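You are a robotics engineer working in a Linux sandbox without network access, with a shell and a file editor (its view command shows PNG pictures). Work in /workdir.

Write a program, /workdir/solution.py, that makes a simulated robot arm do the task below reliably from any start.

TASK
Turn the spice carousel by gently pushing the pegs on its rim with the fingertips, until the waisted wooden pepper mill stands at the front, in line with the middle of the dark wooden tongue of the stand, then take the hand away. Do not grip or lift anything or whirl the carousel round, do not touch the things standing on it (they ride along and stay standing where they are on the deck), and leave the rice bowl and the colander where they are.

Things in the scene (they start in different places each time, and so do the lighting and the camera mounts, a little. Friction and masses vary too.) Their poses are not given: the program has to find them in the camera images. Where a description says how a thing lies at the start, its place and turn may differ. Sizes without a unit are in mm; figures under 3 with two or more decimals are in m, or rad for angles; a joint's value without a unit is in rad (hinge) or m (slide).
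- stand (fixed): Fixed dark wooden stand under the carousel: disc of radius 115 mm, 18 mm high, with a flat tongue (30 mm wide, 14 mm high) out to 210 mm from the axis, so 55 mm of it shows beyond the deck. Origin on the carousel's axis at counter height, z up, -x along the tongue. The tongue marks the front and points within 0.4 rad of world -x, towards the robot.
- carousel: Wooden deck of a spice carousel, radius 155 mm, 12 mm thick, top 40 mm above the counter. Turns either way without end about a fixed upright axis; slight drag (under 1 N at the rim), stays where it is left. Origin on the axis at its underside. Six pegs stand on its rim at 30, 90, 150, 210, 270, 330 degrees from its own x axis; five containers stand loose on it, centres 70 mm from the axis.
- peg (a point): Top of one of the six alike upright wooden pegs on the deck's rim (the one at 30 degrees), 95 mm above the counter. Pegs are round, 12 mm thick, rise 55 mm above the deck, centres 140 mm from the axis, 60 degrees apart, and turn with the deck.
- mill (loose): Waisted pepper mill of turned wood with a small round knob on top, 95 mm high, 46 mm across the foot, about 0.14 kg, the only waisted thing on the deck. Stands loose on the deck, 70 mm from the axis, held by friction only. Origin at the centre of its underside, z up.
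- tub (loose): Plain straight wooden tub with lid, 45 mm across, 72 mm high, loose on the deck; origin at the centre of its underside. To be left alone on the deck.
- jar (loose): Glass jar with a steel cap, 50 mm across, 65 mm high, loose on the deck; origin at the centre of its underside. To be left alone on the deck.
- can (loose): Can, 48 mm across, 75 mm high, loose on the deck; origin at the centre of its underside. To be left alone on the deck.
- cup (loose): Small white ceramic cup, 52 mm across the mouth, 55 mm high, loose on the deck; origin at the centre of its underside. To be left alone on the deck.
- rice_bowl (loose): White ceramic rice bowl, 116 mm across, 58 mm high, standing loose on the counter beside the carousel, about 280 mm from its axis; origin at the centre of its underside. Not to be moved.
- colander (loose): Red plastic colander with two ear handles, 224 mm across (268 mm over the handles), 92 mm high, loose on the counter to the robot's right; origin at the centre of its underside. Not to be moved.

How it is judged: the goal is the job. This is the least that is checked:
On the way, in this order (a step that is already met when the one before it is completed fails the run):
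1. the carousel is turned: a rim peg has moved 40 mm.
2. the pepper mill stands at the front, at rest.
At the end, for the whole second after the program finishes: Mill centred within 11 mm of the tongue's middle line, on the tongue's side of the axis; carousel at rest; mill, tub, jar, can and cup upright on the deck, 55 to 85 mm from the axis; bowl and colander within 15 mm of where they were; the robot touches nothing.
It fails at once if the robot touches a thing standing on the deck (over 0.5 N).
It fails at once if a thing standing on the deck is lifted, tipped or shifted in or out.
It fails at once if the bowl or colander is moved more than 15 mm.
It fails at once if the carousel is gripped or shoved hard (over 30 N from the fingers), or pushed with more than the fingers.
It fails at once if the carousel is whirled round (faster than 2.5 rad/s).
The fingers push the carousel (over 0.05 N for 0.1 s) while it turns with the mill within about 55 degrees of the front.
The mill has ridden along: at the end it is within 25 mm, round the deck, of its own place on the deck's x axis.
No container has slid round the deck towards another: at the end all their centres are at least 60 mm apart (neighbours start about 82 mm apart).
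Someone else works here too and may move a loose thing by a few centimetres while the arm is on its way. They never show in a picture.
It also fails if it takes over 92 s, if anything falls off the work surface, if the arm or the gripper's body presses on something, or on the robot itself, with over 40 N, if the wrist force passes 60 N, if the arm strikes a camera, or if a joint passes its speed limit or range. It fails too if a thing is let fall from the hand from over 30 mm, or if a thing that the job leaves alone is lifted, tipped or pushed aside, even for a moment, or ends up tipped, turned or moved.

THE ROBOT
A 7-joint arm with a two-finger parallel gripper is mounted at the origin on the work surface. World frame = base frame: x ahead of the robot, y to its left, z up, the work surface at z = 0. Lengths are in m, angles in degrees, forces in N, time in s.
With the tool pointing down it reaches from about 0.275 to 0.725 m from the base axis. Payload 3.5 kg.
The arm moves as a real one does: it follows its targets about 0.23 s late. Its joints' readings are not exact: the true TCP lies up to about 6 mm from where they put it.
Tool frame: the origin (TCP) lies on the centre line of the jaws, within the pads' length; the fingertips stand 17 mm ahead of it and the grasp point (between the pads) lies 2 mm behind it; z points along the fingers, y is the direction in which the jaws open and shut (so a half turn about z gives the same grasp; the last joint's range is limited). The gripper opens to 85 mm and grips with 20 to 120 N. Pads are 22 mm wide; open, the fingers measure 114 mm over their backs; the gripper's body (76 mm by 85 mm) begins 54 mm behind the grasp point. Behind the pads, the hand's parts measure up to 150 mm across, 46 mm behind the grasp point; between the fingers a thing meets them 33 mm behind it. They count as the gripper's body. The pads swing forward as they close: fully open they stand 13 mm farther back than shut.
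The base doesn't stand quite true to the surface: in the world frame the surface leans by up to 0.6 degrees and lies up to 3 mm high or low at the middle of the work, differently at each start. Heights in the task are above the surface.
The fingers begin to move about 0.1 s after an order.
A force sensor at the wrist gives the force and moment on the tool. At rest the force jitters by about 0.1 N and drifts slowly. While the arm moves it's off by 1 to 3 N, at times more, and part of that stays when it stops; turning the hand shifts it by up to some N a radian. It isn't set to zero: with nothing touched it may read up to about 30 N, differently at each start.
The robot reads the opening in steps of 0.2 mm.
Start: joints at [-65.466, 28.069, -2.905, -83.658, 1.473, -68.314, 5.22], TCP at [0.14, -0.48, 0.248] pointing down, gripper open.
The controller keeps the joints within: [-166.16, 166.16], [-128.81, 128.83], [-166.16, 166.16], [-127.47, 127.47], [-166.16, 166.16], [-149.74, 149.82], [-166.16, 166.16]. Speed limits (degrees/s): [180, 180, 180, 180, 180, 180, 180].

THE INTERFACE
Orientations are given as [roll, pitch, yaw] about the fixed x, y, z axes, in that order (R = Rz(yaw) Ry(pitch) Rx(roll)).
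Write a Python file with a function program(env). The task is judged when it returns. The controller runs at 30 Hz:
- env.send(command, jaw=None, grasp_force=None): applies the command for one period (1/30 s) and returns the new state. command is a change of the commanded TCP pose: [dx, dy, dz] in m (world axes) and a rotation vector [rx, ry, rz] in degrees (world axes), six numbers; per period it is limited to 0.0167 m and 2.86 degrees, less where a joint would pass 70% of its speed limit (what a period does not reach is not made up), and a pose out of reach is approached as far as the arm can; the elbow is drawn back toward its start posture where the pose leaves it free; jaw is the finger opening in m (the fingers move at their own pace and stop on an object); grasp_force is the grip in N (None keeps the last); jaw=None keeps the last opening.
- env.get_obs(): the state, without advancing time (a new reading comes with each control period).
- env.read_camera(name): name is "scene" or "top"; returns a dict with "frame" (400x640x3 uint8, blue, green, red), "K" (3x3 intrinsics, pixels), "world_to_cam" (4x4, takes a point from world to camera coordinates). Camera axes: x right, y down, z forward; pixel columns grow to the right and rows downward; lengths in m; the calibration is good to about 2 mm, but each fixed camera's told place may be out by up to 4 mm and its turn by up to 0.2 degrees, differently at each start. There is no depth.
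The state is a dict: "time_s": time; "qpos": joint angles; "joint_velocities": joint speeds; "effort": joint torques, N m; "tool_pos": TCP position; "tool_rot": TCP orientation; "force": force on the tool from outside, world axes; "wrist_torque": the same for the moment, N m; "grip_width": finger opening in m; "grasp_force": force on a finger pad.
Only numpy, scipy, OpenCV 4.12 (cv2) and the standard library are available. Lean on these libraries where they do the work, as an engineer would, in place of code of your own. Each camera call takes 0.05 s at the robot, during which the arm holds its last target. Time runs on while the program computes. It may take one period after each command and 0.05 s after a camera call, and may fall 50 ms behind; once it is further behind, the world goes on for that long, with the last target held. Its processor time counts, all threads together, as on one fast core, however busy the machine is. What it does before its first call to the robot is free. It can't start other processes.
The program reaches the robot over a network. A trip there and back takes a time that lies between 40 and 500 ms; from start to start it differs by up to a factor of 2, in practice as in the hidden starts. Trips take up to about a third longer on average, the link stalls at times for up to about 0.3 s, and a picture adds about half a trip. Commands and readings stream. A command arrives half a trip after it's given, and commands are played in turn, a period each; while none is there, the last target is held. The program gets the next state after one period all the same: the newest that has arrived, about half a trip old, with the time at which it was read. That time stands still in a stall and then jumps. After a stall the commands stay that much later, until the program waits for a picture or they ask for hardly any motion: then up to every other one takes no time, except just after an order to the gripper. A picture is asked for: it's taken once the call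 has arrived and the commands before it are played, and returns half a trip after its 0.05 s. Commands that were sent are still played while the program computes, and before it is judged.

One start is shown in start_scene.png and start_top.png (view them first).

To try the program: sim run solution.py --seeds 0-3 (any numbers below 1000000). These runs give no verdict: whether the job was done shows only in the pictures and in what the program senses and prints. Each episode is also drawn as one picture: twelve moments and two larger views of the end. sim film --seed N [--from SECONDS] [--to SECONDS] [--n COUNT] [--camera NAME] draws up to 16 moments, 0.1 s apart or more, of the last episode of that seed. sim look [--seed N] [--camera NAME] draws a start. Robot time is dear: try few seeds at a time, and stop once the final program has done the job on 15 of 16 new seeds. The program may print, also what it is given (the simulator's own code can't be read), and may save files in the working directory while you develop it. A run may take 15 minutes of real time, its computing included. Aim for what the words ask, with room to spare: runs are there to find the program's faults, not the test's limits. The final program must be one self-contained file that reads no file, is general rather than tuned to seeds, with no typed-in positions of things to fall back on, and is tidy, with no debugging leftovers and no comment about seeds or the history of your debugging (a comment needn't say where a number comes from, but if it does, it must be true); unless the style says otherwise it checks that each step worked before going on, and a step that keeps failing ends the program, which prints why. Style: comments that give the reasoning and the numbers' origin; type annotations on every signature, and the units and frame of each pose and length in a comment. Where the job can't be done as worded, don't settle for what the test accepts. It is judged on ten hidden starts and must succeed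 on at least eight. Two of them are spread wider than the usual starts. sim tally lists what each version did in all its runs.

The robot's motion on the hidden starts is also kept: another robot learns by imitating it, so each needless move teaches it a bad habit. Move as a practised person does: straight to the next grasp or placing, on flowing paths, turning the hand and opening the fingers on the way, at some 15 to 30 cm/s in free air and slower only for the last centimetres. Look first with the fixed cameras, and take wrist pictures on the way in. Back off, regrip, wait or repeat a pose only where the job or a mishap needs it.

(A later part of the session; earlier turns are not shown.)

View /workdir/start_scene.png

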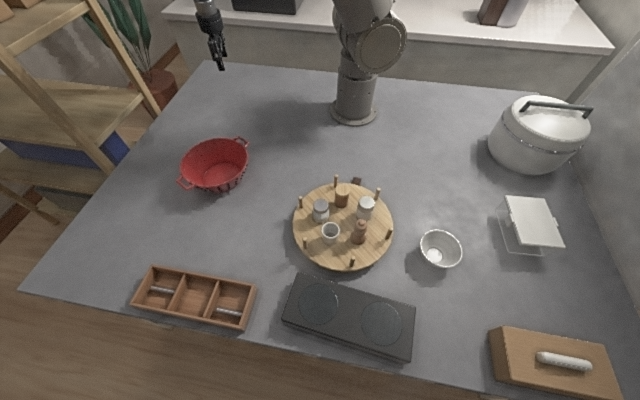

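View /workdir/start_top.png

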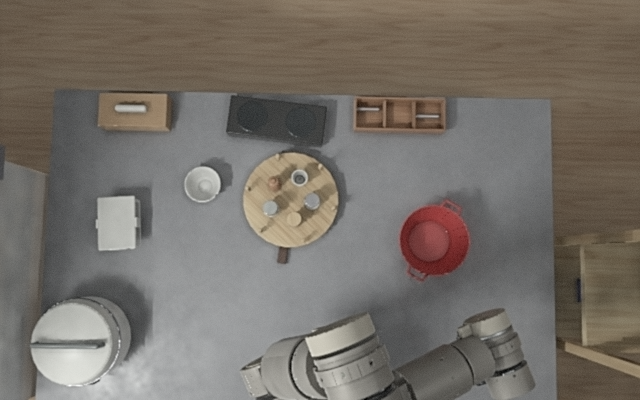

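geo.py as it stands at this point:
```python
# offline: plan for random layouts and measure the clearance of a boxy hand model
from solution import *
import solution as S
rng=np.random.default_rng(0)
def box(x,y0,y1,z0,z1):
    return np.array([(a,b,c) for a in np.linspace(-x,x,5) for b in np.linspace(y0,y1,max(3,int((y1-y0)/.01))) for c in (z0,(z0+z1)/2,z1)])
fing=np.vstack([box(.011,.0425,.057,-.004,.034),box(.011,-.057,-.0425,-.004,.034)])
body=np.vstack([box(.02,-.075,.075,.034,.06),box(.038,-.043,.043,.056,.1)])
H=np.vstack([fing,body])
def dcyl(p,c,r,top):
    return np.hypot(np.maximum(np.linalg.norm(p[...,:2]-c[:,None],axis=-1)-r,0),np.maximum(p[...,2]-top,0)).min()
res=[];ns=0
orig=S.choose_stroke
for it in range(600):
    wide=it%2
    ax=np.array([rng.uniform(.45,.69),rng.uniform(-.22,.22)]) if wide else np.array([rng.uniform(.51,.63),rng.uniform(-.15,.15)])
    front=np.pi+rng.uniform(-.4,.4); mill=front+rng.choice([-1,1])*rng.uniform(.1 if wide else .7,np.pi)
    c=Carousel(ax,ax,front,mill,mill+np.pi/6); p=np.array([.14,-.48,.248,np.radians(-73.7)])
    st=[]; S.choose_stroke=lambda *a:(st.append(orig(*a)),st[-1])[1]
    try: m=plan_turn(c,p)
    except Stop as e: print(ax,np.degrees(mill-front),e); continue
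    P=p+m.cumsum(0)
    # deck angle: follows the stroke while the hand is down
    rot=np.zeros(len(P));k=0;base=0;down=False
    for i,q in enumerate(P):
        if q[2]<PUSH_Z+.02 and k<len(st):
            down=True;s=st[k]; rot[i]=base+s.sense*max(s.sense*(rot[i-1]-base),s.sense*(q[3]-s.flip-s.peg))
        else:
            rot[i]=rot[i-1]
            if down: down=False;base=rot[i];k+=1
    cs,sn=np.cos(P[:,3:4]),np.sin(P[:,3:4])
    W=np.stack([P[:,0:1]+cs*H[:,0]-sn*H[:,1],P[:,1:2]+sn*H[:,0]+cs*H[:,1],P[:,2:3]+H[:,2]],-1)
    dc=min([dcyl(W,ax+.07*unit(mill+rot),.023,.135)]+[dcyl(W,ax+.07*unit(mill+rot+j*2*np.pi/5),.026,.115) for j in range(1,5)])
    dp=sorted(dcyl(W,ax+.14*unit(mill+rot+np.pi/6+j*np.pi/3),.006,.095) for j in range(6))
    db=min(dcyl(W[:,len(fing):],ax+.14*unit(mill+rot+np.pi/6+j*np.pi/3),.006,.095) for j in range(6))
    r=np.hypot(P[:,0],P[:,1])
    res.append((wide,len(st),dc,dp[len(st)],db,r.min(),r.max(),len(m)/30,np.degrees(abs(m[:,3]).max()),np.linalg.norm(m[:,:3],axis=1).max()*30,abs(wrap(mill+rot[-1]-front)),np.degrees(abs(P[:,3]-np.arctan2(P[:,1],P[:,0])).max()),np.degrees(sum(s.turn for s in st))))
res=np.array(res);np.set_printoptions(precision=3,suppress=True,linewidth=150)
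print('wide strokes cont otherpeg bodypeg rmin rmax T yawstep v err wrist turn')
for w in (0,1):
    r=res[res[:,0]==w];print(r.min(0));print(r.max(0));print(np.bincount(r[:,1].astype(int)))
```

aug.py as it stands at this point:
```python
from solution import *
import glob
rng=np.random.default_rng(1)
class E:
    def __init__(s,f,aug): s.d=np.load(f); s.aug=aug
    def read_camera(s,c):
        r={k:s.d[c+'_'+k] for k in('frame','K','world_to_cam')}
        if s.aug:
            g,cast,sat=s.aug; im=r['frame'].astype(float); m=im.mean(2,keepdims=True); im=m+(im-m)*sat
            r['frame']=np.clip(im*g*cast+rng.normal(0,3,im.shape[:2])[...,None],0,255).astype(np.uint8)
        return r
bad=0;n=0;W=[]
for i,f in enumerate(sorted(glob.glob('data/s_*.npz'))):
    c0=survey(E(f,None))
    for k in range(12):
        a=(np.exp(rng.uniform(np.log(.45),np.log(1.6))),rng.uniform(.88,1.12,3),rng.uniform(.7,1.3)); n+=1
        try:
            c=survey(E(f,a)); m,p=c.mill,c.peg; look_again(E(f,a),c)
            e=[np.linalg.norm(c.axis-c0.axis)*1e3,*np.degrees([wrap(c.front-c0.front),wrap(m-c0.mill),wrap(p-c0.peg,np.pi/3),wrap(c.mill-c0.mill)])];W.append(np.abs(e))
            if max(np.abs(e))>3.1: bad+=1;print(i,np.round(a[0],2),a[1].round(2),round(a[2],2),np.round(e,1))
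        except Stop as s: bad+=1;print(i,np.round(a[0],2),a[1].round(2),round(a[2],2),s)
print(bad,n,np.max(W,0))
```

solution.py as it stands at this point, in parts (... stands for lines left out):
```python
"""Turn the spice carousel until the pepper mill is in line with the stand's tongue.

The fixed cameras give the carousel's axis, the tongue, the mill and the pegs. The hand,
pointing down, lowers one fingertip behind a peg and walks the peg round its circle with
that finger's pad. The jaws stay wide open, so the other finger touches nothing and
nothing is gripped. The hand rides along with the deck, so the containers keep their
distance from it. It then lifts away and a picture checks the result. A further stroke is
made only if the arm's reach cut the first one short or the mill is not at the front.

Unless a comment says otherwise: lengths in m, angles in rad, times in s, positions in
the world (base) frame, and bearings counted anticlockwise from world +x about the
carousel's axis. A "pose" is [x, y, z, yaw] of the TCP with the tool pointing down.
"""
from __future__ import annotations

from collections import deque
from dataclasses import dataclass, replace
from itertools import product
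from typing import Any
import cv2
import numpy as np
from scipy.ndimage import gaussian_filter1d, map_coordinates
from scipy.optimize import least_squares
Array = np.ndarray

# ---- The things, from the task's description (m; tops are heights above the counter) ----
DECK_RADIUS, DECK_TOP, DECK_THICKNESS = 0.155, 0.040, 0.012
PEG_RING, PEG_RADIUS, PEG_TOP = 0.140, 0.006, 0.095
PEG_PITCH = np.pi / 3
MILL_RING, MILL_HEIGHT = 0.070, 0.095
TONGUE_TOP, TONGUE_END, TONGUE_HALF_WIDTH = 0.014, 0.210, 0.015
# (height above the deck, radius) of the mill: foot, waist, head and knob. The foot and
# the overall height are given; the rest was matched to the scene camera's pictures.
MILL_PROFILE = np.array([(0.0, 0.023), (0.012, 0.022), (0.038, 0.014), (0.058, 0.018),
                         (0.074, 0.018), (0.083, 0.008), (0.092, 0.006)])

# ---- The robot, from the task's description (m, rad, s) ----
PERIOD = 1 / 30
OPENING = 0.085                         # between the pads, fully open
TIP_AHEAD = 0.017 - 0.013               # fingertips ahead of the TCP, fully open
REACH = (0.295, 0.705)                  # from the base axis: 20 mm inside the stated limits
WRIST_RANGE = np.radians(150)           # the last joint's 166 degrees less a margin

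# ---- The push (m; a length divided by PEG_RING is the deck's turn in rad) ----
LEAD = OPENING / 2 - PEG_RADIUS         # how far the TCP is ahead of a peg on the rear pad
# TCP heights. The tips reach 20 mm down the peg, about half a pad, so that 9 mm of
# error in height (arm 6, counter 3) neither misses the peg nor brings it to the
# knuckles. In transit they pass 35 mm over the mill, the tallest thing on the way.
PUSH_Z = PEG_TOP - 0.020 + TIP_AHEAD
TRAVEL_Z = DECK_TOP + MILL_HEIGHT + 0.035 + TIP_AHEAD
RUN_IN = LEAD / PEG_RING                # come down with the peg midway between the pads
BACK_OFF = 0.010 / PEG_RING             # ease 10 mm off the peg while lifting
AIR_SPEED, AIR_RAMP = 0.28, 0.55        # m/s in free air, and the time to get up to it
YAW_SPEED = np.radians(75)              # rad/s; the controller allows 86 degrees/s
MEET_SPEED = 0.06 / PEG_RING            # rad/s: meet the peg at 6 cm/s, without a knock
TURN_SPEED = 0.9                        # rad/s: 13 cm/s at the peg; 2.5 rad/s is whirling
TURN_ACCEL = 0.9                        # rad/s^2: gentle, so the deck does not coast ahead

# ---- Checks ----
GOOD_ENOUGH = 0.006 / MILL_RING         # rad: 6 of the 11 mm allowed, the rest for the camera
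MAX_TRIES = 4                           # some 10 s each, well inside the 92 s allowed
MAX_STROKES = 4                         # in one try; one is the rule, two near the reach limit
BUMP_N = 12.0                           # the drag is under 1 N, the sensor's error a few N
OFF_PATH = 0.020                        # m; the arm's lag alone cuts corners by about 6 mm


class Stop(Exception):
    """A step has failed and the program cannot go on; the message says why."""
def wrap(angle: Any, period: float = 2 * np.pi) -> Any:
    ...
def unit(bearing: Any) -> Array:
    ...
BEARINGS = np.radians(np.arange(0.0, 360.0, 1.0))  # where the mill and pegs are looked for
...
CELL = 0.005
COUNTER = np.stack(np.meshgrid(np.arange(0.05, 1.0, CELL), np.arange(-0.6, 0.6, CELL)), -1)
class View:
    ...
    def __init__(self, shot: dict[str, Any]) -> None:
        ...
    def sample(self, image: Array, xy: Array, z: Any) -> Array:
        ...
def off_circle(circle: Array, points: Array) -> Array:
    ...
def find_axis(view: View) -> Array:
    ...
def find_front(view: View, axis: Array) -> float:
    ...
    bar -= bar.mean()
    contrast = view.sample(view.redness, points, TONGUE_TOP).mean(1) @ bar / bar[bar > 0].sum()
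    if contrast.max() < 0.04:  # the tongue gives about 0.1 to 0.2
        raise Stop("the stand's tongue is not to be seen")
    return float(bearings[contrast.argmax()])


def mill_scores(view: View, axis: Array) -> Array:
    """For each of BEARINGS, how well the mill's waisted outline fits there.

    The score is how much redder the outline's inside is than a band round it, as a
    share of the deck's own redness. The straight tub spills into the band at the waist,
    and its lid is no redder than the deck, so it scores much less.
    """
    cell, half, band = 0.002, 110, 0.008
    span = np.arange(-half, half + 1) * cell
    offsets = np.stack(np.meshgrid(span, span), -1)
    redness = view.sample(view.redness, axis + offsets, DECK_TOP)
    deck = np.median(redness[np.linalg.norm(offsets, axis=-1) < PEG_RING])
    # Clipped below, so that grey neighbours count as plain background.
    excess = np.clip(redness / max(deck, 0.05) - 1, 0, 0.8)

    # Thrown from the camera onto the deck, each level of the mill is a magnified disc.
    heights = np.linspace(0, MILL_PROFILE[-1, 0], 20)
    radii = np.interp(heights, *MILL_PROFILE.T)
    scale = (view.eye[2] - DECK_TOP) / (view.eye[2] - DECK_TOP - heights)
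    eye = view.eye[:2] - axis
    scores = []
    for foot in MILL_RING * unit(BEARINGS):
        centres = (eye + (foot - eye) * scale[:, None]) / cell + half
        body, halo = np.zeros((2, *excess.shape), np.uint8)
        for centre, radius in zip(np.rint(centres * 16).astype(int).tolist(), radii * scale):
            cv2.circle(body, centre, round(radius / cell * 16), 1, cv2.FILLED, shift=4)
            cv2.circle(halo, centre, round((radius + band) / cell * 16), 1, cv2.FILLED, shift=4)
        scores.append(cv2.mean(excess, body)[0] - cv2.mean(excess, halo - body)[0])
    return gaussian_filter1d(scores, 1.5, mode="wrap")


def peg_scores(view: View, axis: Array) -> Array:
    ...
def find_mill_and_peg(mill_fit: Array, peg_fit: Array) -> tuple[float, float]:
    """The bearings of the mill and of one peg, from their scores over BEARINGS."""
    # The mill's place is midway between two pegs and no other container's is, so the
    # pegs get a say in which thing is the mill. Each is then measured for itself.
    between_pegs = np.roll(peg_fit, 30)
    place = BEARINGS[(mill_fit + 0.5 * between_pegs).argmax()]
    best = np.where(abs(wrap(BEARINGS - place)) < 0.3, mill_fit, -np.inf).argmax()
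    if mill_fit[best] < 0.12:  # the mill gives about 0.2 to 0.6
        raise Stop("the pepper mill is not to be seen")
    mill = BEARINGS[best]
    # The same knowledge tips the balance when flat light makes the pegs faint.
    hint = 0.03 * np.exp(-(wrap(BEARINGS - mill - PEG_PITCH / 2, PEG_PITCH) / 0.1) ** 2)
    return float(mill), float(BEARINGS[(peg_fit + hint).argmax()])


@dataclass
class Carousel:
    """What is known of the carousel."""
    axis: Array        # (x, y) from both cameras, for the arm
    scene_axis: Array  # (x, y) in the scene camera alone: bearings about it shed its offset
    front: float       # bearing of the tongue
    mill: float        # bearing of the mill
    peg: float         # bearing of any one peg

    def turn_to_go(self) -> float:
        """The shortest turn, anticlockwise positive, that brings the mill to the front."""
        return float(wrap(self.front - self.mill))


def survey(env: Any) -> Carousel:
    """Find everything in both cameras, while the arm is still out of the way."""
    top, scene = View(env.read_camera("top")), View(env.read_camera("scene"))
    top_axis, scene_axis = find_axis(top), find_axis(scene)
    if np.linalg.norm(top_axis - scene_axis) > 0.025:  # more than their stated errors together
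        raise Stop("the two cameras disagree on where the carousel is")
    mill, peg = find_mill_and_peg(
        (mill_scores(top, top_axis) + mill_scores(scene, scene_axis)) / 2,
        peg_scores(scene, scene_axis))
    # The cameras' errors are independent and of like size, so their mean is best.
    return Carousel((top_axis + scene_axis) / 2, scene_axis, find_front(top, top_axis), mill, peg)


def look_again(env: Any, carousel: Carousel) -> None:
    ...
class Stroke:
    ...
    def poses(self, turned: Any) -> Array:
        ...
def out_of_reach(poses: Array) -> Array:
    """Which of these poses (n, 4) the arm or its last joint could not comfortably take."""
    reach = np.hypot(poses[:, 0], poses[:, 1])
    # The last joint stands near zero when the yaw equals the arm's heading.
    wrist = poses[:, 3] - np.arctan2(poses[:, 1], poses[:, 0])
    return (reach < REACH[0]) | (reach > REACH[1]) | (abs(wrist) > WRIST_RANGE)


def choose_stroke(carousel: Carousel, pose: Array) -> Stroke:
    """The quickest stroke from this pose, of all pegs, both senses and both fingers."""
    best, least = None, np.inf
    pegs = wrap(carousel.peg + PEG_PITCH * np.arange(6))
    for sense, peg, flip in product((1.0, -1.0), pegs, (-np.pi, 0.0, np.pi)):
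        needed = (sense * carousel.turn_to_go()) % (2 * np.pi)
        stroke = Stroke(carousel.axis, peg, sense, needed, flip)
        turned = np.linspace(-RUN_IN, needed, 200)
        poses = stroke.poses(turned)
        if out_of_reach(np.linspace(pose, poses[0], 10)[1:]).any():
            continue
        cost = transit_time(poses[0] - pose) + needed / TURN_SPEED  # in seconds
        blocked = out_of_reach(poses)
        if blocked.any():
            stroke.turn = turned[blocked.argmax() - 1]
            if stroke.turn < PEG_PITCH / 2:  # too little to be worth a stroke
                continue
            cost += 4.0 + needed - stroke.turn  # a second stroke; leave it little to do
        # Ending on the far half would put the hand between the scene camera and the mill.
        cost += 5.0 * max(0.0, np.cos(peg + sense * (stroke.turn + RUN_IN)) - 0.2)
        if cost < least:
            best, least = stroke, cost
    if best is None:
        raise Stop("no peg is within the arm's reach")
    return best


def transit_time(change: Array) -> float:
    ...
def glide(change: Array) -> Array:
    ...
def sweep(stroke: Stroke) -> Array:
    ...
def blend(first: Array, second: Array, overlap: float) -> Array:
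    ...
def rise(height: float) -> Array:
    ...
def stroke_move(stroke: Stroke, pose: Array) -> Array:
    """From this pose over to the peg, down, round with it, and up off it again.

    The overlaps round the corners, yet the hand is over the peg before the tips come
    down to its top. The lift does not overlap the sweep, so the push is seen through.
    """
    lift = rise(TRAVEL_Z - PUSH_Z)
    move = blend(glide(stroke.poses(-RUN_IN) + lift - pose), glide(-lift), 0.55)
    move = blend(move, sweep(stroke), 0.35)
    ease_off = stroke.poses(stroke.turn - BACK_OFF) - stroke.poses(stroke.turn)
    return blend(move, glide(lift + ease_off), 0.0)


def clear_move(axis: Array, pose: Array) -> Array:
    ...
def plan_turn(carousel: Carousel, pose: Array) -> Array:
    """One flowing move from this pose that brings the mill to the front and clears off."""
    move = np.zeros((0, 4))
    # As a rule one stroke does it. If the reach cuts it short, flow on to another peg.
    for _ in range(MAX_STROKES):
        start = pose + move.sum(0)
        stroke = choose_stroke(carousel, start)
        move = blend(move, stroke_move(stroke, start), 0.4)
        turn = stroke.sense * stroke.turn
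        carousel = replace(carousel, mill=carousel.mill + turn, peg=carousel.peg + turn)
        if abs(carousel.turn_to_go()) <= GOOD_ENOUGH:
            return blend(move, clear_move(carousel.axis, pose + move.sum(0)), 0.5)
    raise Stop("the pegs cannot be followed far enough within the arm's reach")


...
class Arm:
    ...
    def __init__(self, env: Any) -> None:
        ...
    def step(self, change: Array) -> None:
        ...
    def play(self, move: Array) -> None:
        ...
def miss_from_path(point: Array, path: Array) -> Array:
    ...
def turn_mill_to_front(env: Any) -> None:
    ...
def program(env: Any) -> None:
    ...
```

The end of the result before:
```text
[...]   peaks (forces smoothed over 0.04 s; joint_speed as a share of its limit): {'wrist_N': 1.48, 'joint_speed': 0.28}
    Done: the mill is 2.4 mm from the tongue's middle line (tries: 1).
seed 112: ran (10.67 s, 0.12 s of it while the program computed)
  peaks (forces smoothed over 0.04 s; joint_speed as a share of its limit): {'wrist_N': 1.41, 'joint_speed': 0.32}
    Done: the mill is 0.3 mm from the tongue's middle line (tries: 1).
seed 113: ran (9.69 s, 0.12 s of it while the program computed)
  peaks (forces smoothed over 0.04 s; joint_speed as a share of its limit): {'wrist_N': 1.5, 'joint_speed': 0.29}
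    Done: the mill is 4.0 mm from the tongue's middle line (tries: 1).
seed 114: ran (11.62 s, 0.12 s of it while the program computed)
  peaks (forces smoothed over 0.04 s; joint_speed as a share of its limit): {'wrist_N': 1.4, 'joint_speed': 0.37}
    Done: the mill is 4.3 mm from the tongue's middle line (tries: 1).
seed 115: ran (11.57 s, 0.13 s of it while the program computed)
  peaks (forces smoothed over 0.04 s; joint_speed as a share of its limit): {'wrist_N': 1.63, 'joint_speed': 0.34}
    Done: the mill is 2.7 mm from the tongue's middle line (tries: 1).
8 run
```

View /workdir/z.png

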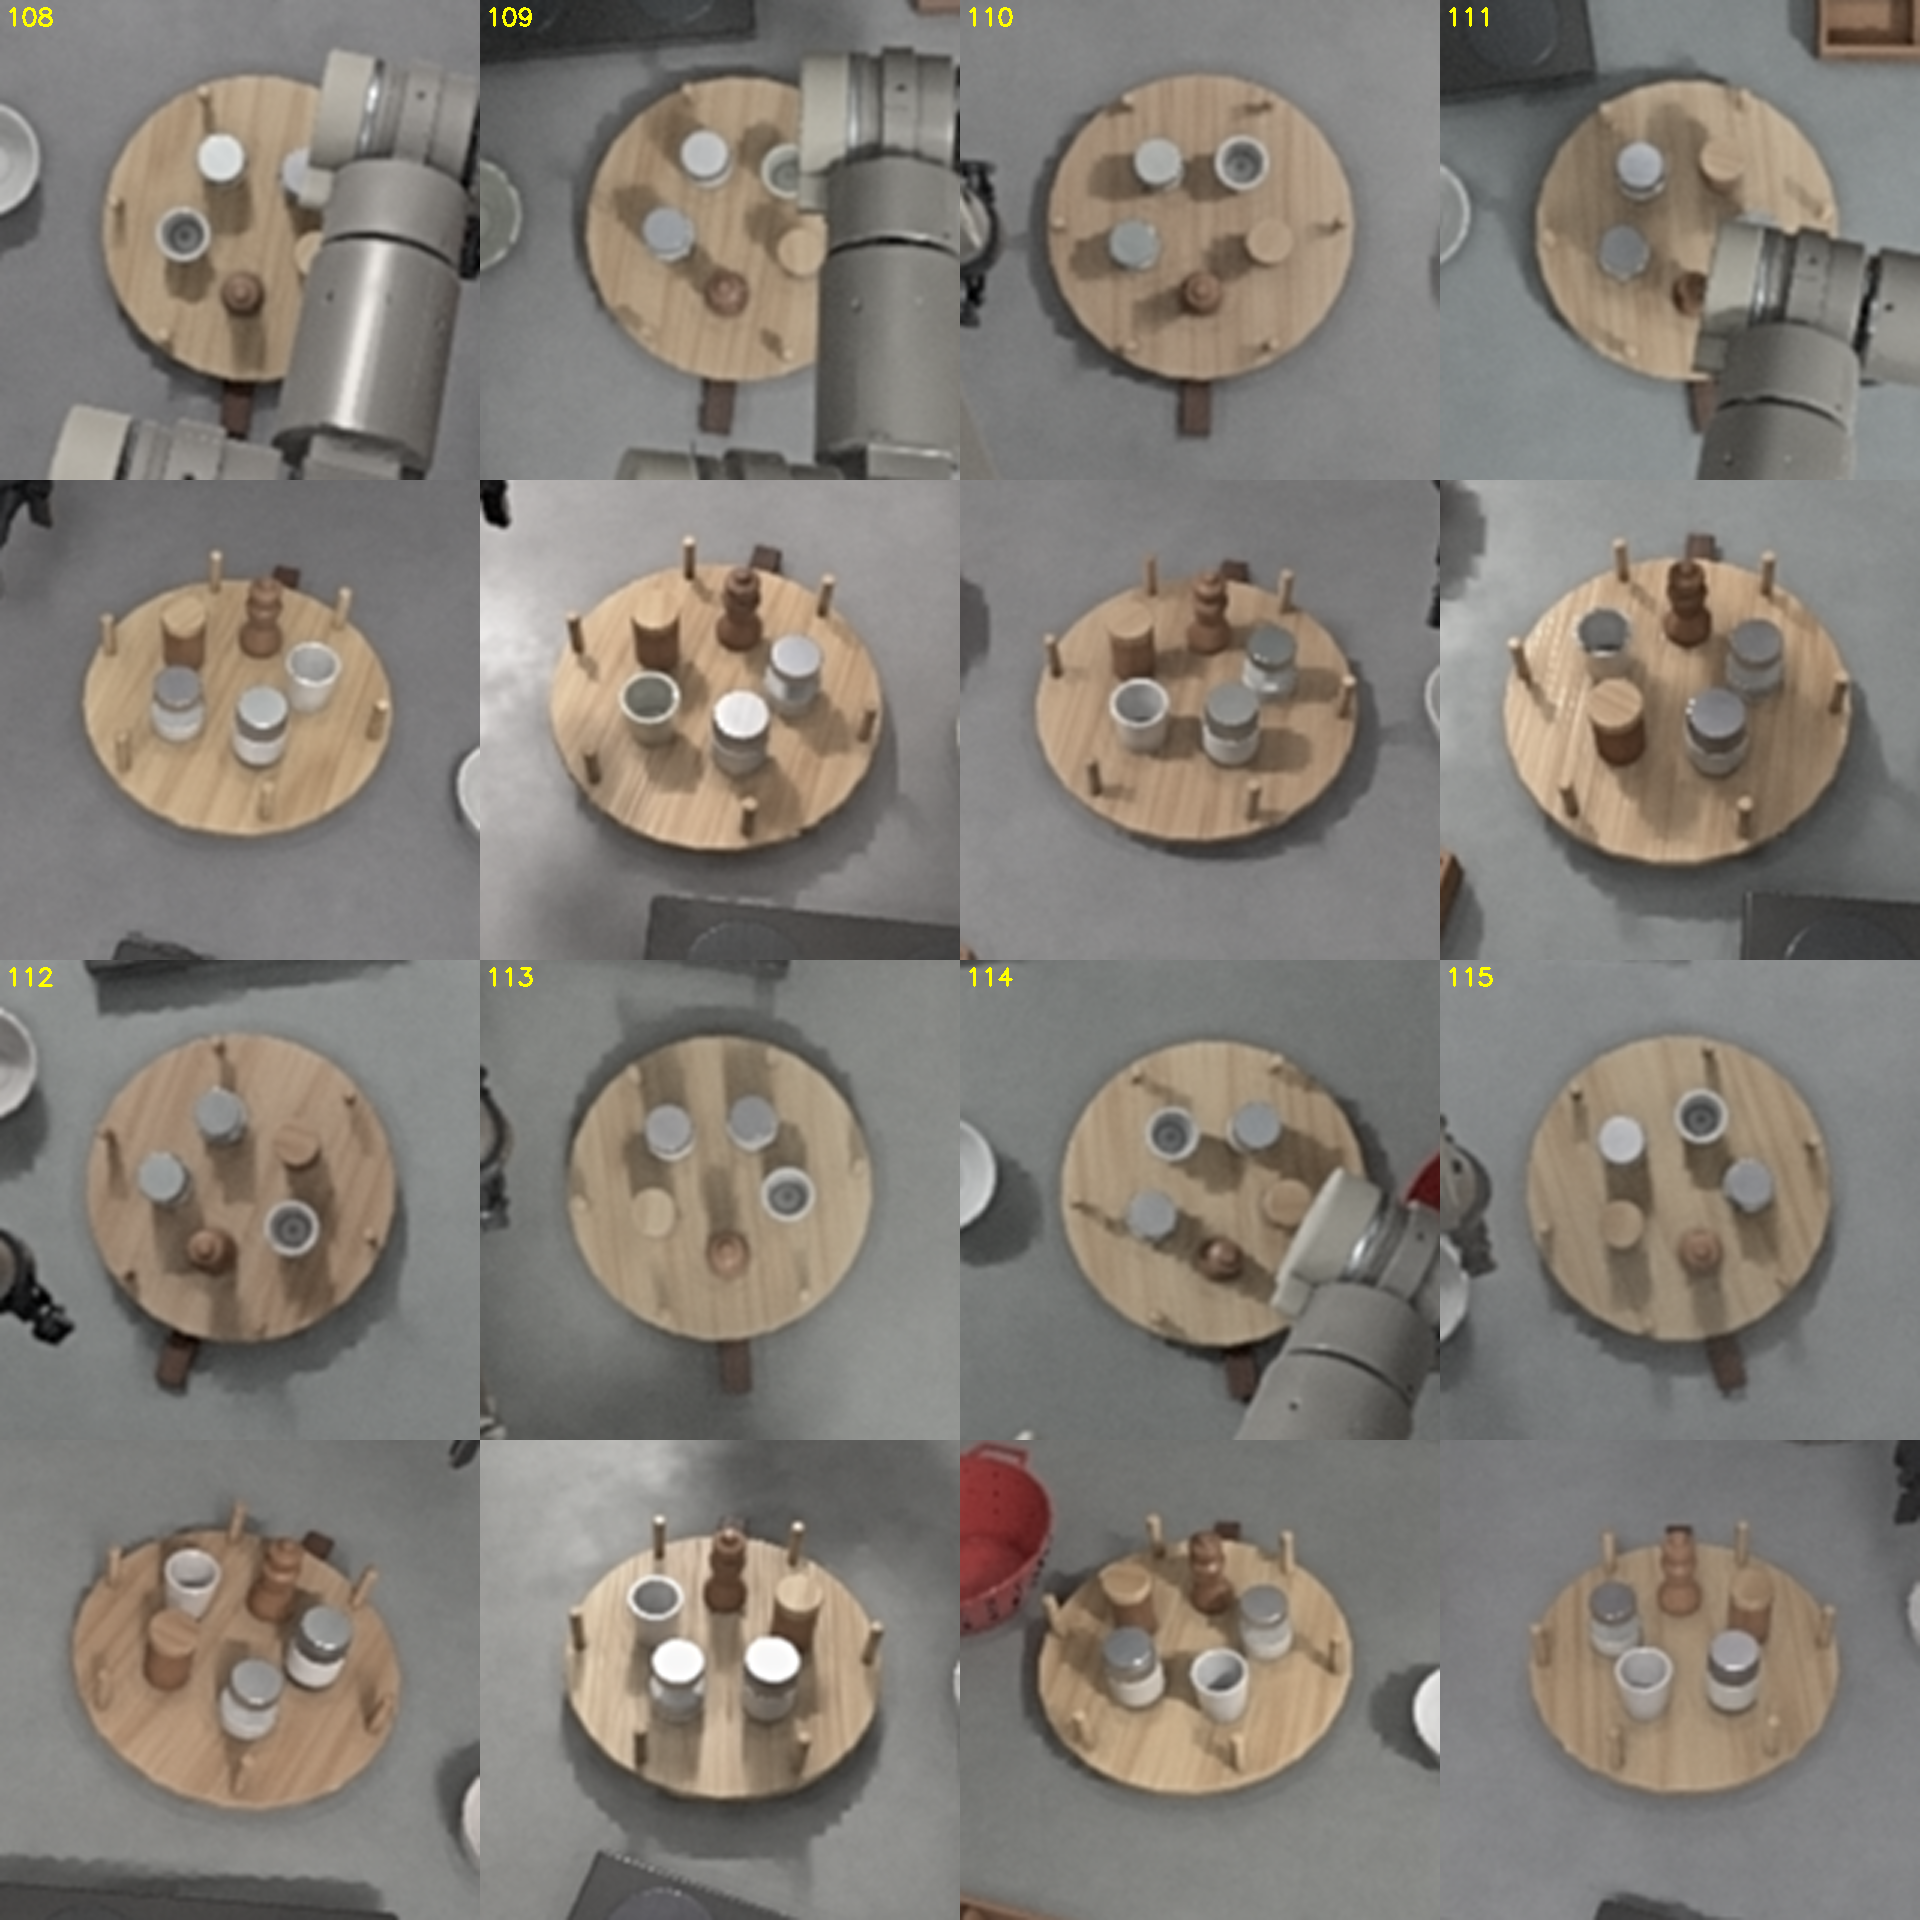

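```bash
cd /workdir; ls pics | grep -E "_114|_108"; cp pics/film_*_114.png f114.png; cp pics/film_*_108.png f108.png; sim film --seed 114 --from 5 --to 9 --n 12 --camera scene
```

View /workdir/f114.png

View /workdir/f108.png

```text
film_41_108.png
film_41_114.png
picture: /workdir/pics/part_0_114.png
```

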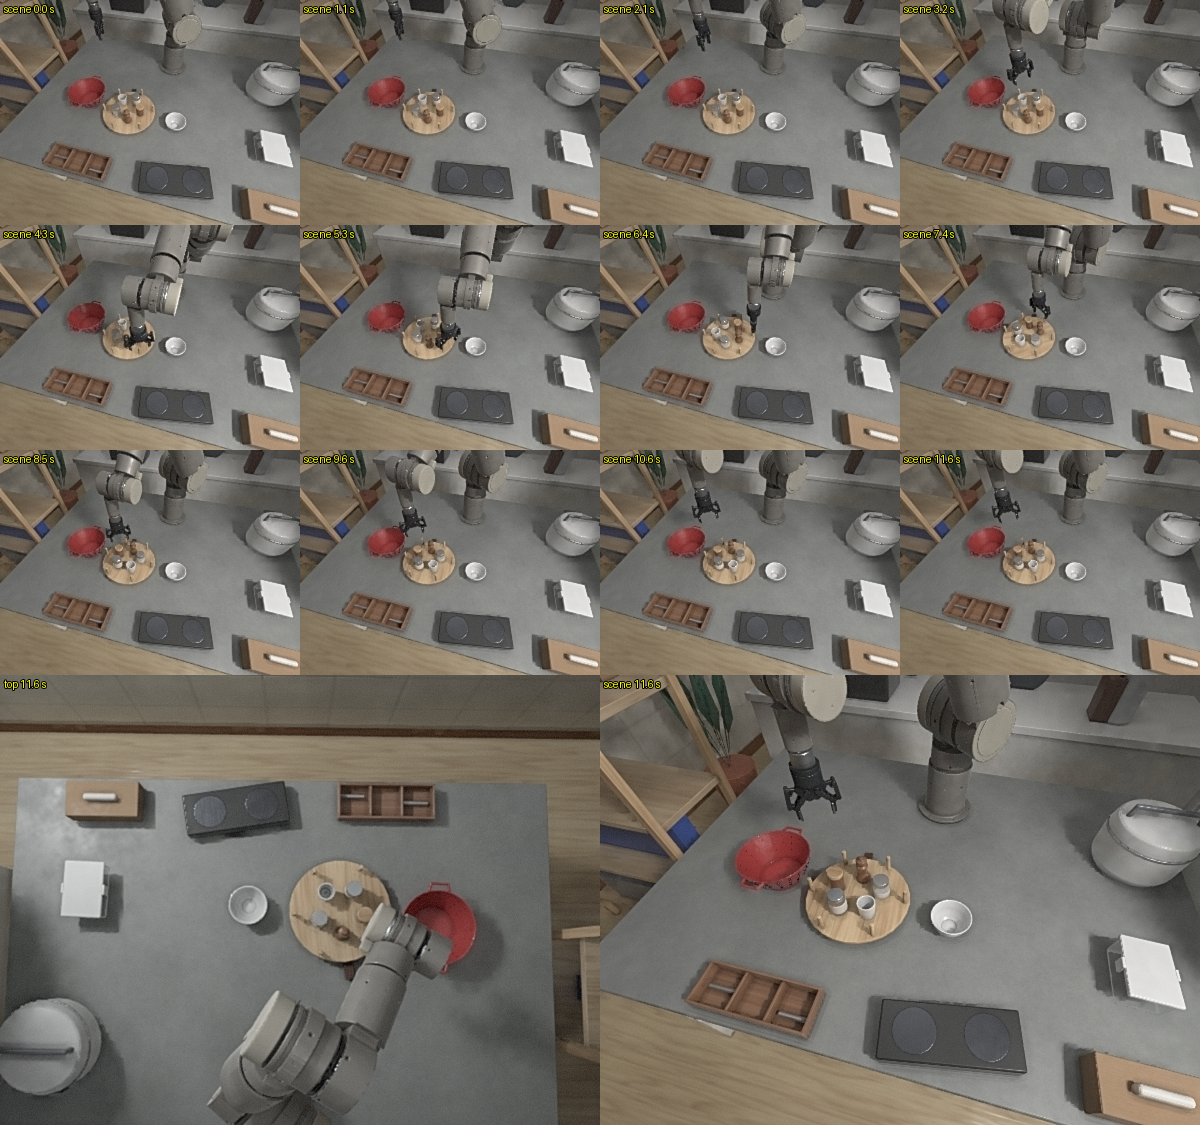

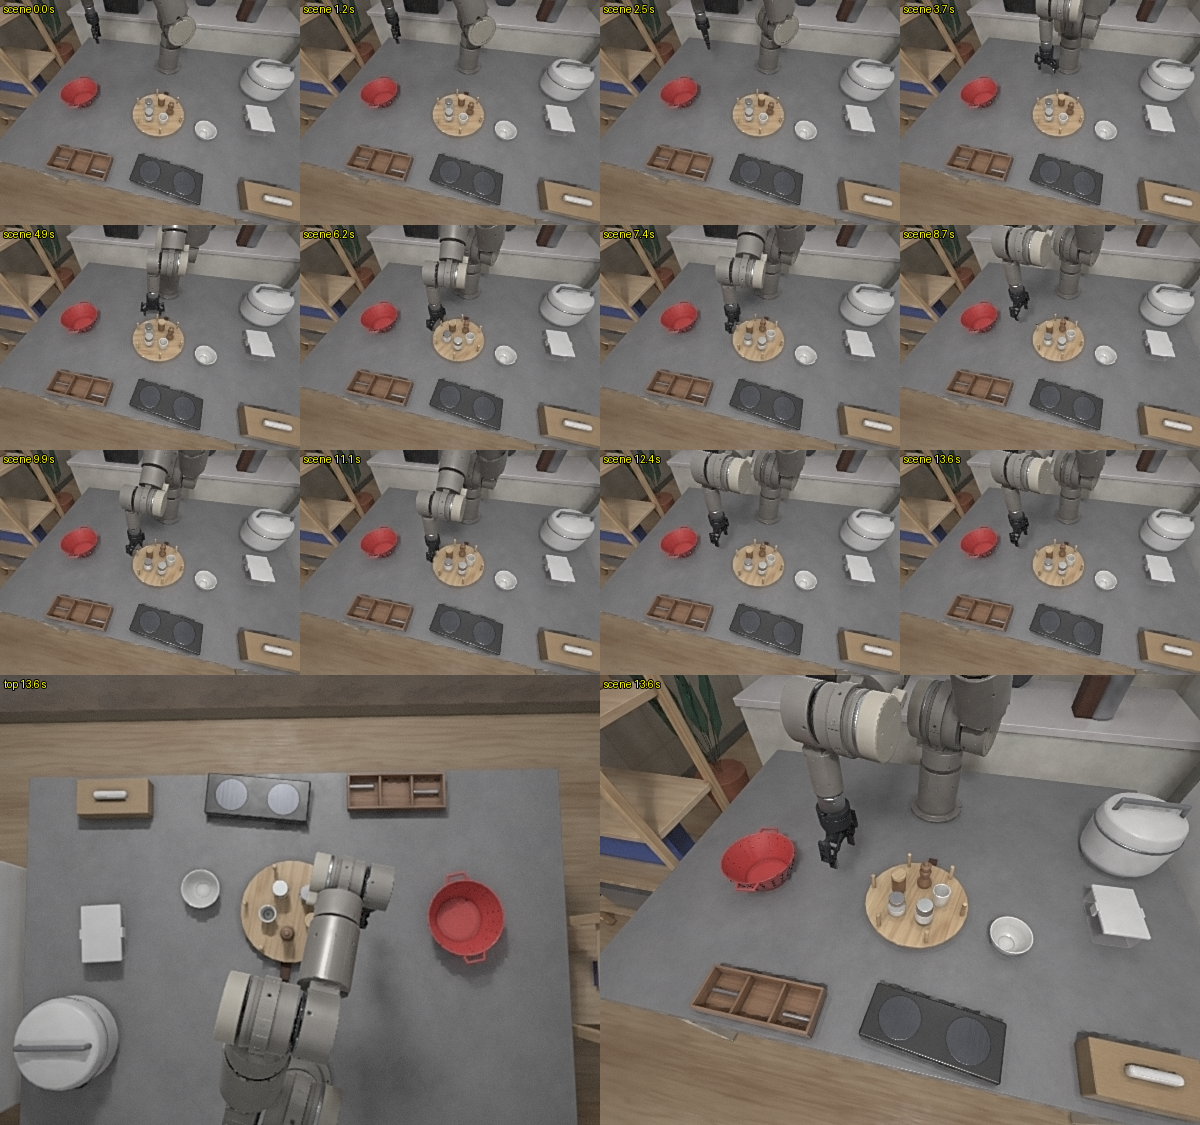

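```bash
cd /workdir; cat > us.py <<'E'
import pickle,glob
from solution import *
np.set_printoptions(precision=1,suppress=True,linewidth=190)
for f in sorted(glob.glob('logs/r_*.pkl'))[2:6]:
    d=pickle.load(open(f,'rb')); pics=d['pics']
    class E:
        def read_camera(s,n): return pics[0 if n=='top' else 1][2]
    c=survey(E()); p=np.r_[d['o0']['tool_pos'],np.radians(d['o0']['tool_rot'][2])]; s=choose_stroke(c,p)
    R=np.array([o['tool_pos'] for _,o in d['log']]); G=np.array([o['grasp_force'] for _,o in d['log']]); W=np.array([o['grip_width'] for _,o in d['log']])
    q=R[:,:2]-c.axis; b=np.arctan2(q[:,1],q[:,0]); prog=s.sense*wrap(b-s.peg)-np.arctan(LEAD/PEG_RING); low=R[:,2]<PUSH_Z+.02
    i=np.argmax((G>.15)&low)
    pe=find_mill_and_peg(mill_scores(View(pics[-2][2]),c.scene_axis),peg_scores(View(pics[-2][2]),c.scene_axis))[1]
    print('onset mm %.1f  reading short by %.1f  peg short by %.1f  width %.1f..%.1f'%(prog[i]*140,(s.turn-prog[low].max())*140,-140*s.sense*wrap(pe-s.peg-s.sense*s.turn,PEG_PITCH),W.min()*1e3,W.max()*1e3))
    j=np.where(low,prog,-9).argmax(); print('   ',(prog[j-12:j+10:2]-s.turn)*140,G[j-12:j+10:2])
E
python3 us.py
```

```text
onset mm -1.7  reading short by 1.2  peg short by 3.7  width 85.3..85.3
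    [-10.   -6.5  -3.8  -3.2  -2.3  -1.4  -1.2  -2.   -2.7  -3.4  -3.7] [0.3 0.3 0.3 0.3 0.3 0.3 0.2 0.  0.  0.  0. ]
onset mm -4.3  reading short by 1.1  peg short by -1.2  width 85.3..85.3
    [-7.8 -5.2 -3.3 -2.5 -1.6 -1.2 -1.1 -1.2 -1.7 -2.7 -3.5] [0.3 0.3 0.3 0.3 0.3 0.3 0.3 0.1 0.  0.  0. ]
onset mm -6.9  reading short by 2.2  peg short by 9.8  width 85.3..85.3
    [-6.1 -4.1 -2.8 -2.3 -2.4 -2.4 -2.2 -2.6 -2.6] [0.3 0.3 0.3 0.2 0.  0.  0.  0.  0. ]
onset mm -4.4  reading short by 2.4  peg short by 0.0  width 85.3..85.3
    [-13.   -9.9  -6.7  -5.2  -5.2  -3.2  -2.4  -2.6  -2.9  -3.8  -4.1] [0.3 0.3 0.3 0.3 0.3 0.3 0.2 0.  0.  0.  0. ]
```

```bash
cd /workdir; cp solution.py v1.py; python3 - <<'E'
s=open('solution.py').read()
def rep(a,b):
    global s
    assert s.count(a)==1,a
    s=s.replace(a,b)
rep("The fixed cameras give the carousel's axis, the tongue, the mill and the pegs. The hand,\npointing down, lowers one fingertip behind a peg and walks the peg round its circle with\nthat finger's pad. The jaws stay wide open, so the other finger touches nothing and\nnothing is gripped. The hand rides along with the deck, so the containers keep their\ndistance from it. It then lifts away and a picture checks the result. A further stroke is\nmade only if the arm's reach cut the first one short or the mill is not at the front.\n",
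"""The fixed cameras give the carousel's axis, the tongue, the mill, the pegs and the colander.
The hand, pointing down, lowers one fingertip behind a peg and walks the peg round its
circle with that finger's pad. The jaws stay wide open, so the other finger touches nothing
and nothing is gripped. The hand rides along with the deck, so the containers keep their
distance from it. It then lifts away and a picture checks the result. A further stroke is
made only if there was no room to finish in one, or the mill is not seen at the front.
""")
rep("# (height above the deck, radius)","COLANDER_RADIUS, COLANDER_TOP = 0.134, 0.092  # the radius is over the handles\n# (height above the deck, radius)")
rep("TIP_AHEAD = 0.017 - 0.013 ","FINGER_OUT, FINGER_RADIUS = 0.050, 0.013  # an open finger as an upright rod beside the TCP\nTIP_AHEAD = 0.017 - 0.013 ")
rep("BACK_OFF = 0.010","FOLLOW_THROUGH = 0.004 / PEG_RING       # the lagging arm leaves a peg about 4 mm short\nBACK_OFF = 0.010")
rep("AIR_SPEED, AIR_RAMP =","BERTH = 0.040                           # kept from the colander, which someone may shift\nAIR_SPEED, AIR_RAMP =")
rep("one is the rule, two near the reach limit","one is the rule, more if room is short")
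rep('''def mill_scores(''','''def find_colander(view: View) -> Array | None:
    """The colander's centre (x, y), or None if it is not on the counter in front of the robot."""
    red = view.sample(view.redness, COUNTER, COLANDER_TOP) > 0.5
    if red.sum() * CELL ** 2 < 0.005:  # m^2: an eighth of its area, more than any stray specks
        return None
    return np.median(COUNTER[red], axis=0)


def mill_scores(''')
a=s.index('    """What is known of the carousel."""'); b=s.index("    def turn_to_go")
s=s[:a]+'''    """What is known of the carousel and its neighbour."""
    axis: Array             # (x, y) from both cameras, for the arm
    scene_axis: Array       # (x, y) in the scene camera alone: bearings about it shed its offset
    front: float            # bearing of the tongue
    mill: float             # bearing of the mill
    peg: float              # bearing of any one peg
    colander: Array | None  # (x, y) of the colander's centre

'''+s[b:]
rep("    return Carousel((top_axis + scene_axis) / 2, scene_axis, find_front(top, top_axis), mill, peg)",
"    return Carousel((top_axis + scene_axis) / 2, scene_axis, find_front(top, top_axis),\n                    mill, peg, find_colander(top))")
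rep('''def choose_stroke(''','''def near_colander(poses: Array, colander: Array | None) -> Array:
    """Which of these pushing poses (n, 4) put a finger too near the colander.

    It stands higher than the pushing fingertips; the bowl is low enough to pass under them.
    """
    if colander is None:
        return np.zeros(len(poses), bool)
    beside = FINGER_OUT * unit(poses[:, 3] + np.pi / 2)
    fingers = np.array([poses[:, :2] + beside, poses[:, :2] - beside])
    gap = np.linalg.norm(fingers - colander, axis=-1).min(0) - FINGER_RADIUS - COLANDER_RADIUS
    return gap < BERTH


def choose_stroke(''')
rep("blocked = out_of_reach(poses)\n","blocked = out_of_reach(poses) | near_colander(poses, carousel.colander)\n")
rep("turned[blocked.argmax() - 1]","turned[max(blocked.argmax() - 1, 0)]")
rep('''raise Stop("no peg is within the arm's reach")''','''raise Stop("no peg can be pushed within the arm's reach and clear of the colander")''')
rep('''    lift = rise(TRAVEL_Z - PUSH_Z)
''','''    stroke = replace(stroke, turn=stroke.turn + FOLLOW_THROUGH)
    lift = rise(TRAVEL_Z - PUSH_Z)
''')
rep("If the reach cuts it short, flow on","If it has to be cut short, flow on")
rep('''raise Stop("the pegs cannot be followed far enough within the arm's reach")''','''raise Stop("there is no room to follow the pegs far enough")''')
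open('solution.py','w').write(s)

g=open('geo.py').read()
g=g.replace("    c=Carousel(ax,ax,front,mill,mill+np.pi/6);","""    while True:
        col=np.array([rng.uniform(.36,.58),rng.uniform(-.55,-.36)])
        if np.linalg.norm(col-ax)>.275: break
    c=Carousel(ax,ax,front,mill,mill+np.pi/6,col);""")
g=g.replace("for s in st))))","for s in st)),dcyl(W,np.tile(col,(len(W),1)),.134,.092)))").replace("wrist turn'","wrist turn colander'").replace("range(600)","range(1200)")
open('geo.py','w').write(g)
E
python3 geo.py; python3 aug.py; python3 - <<'E'
from solution import *
import glob
t=[]
for f in sorted(glob.glob('data/s_*.npz')):
    d=np.load(f); v=View({k:d['top_'+k] for k in('frame','K','world_to_cam')}); c=find_colander(v); im=d['top_frame'].copy()
    q=np.c_[c+.134*unit(BEARINGS),np.full(360,.092),np.ones(360)]@v.projection.T; q=q[:,:2]/q[:,2:]
    cv2.polylines(im,[q.round().astype(np.int32)],True,(0,255,0)); t.append(im[120:330,230:560]); print(c.round(3),end=' ')
cv2.imwrite('z.png',np.vstack([np.hstack(t[i:i+4]) for i in range(0,16,4)]))
E
awk 'length>100' solution.py
```

View /workdir/z.png

```text
wide strokes cont otherpeg bodypeg rmin rmax T yawstep v err wrist turn colander
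[ 0.     1.     0.014  0.048  0.018  0.299  0.5    5.3    1.563  0.248  0.029 40.141 40.16   0.029]
[  0.      3.      0.022   0.052   0.018   0.492   0.708  16.133   2.5     0.28    0.086 151.545 206.456   0.261]
[  0 578  20   2]
[ 1.     1.     0.013  0.048  0.018  0.295  0.5    4.367  0.819  0.248  0.007 22.289  6.118  0.029]
[  1.      3.      0.022   0.048   0.018   0.5     0.709  15.267   2.5     0.28    0.086 152.064 205.237   0.277]
[  0 565  30   5]
3 1.55 [1.05 1.01 1.09] 1.29 [ 1.8  0.3 15.  -1.  15. ]
1 192 [ 2.02785923  0.5        15.          1.         15.        ]
[ 0.545 -0.48 ] [ 0.535 -0.42 ] [ 0.54  -0.495] [ 0.475 -0.44 ] [ 0.515 -0.46 ] [ 0.545 -0.49 ] [ 0.545 -0.43 ] [ 0.535 -0.45 ] [ 0.525 -0.48 ] [ 0.49  -0.505] [ 0.495 -0.495] [ 0.505 -0.45 ] [ 0.46 -0.42] [ 0.535 -0.455] [ 0.455 -0.465] [ 0.53 -0.5 ]
```

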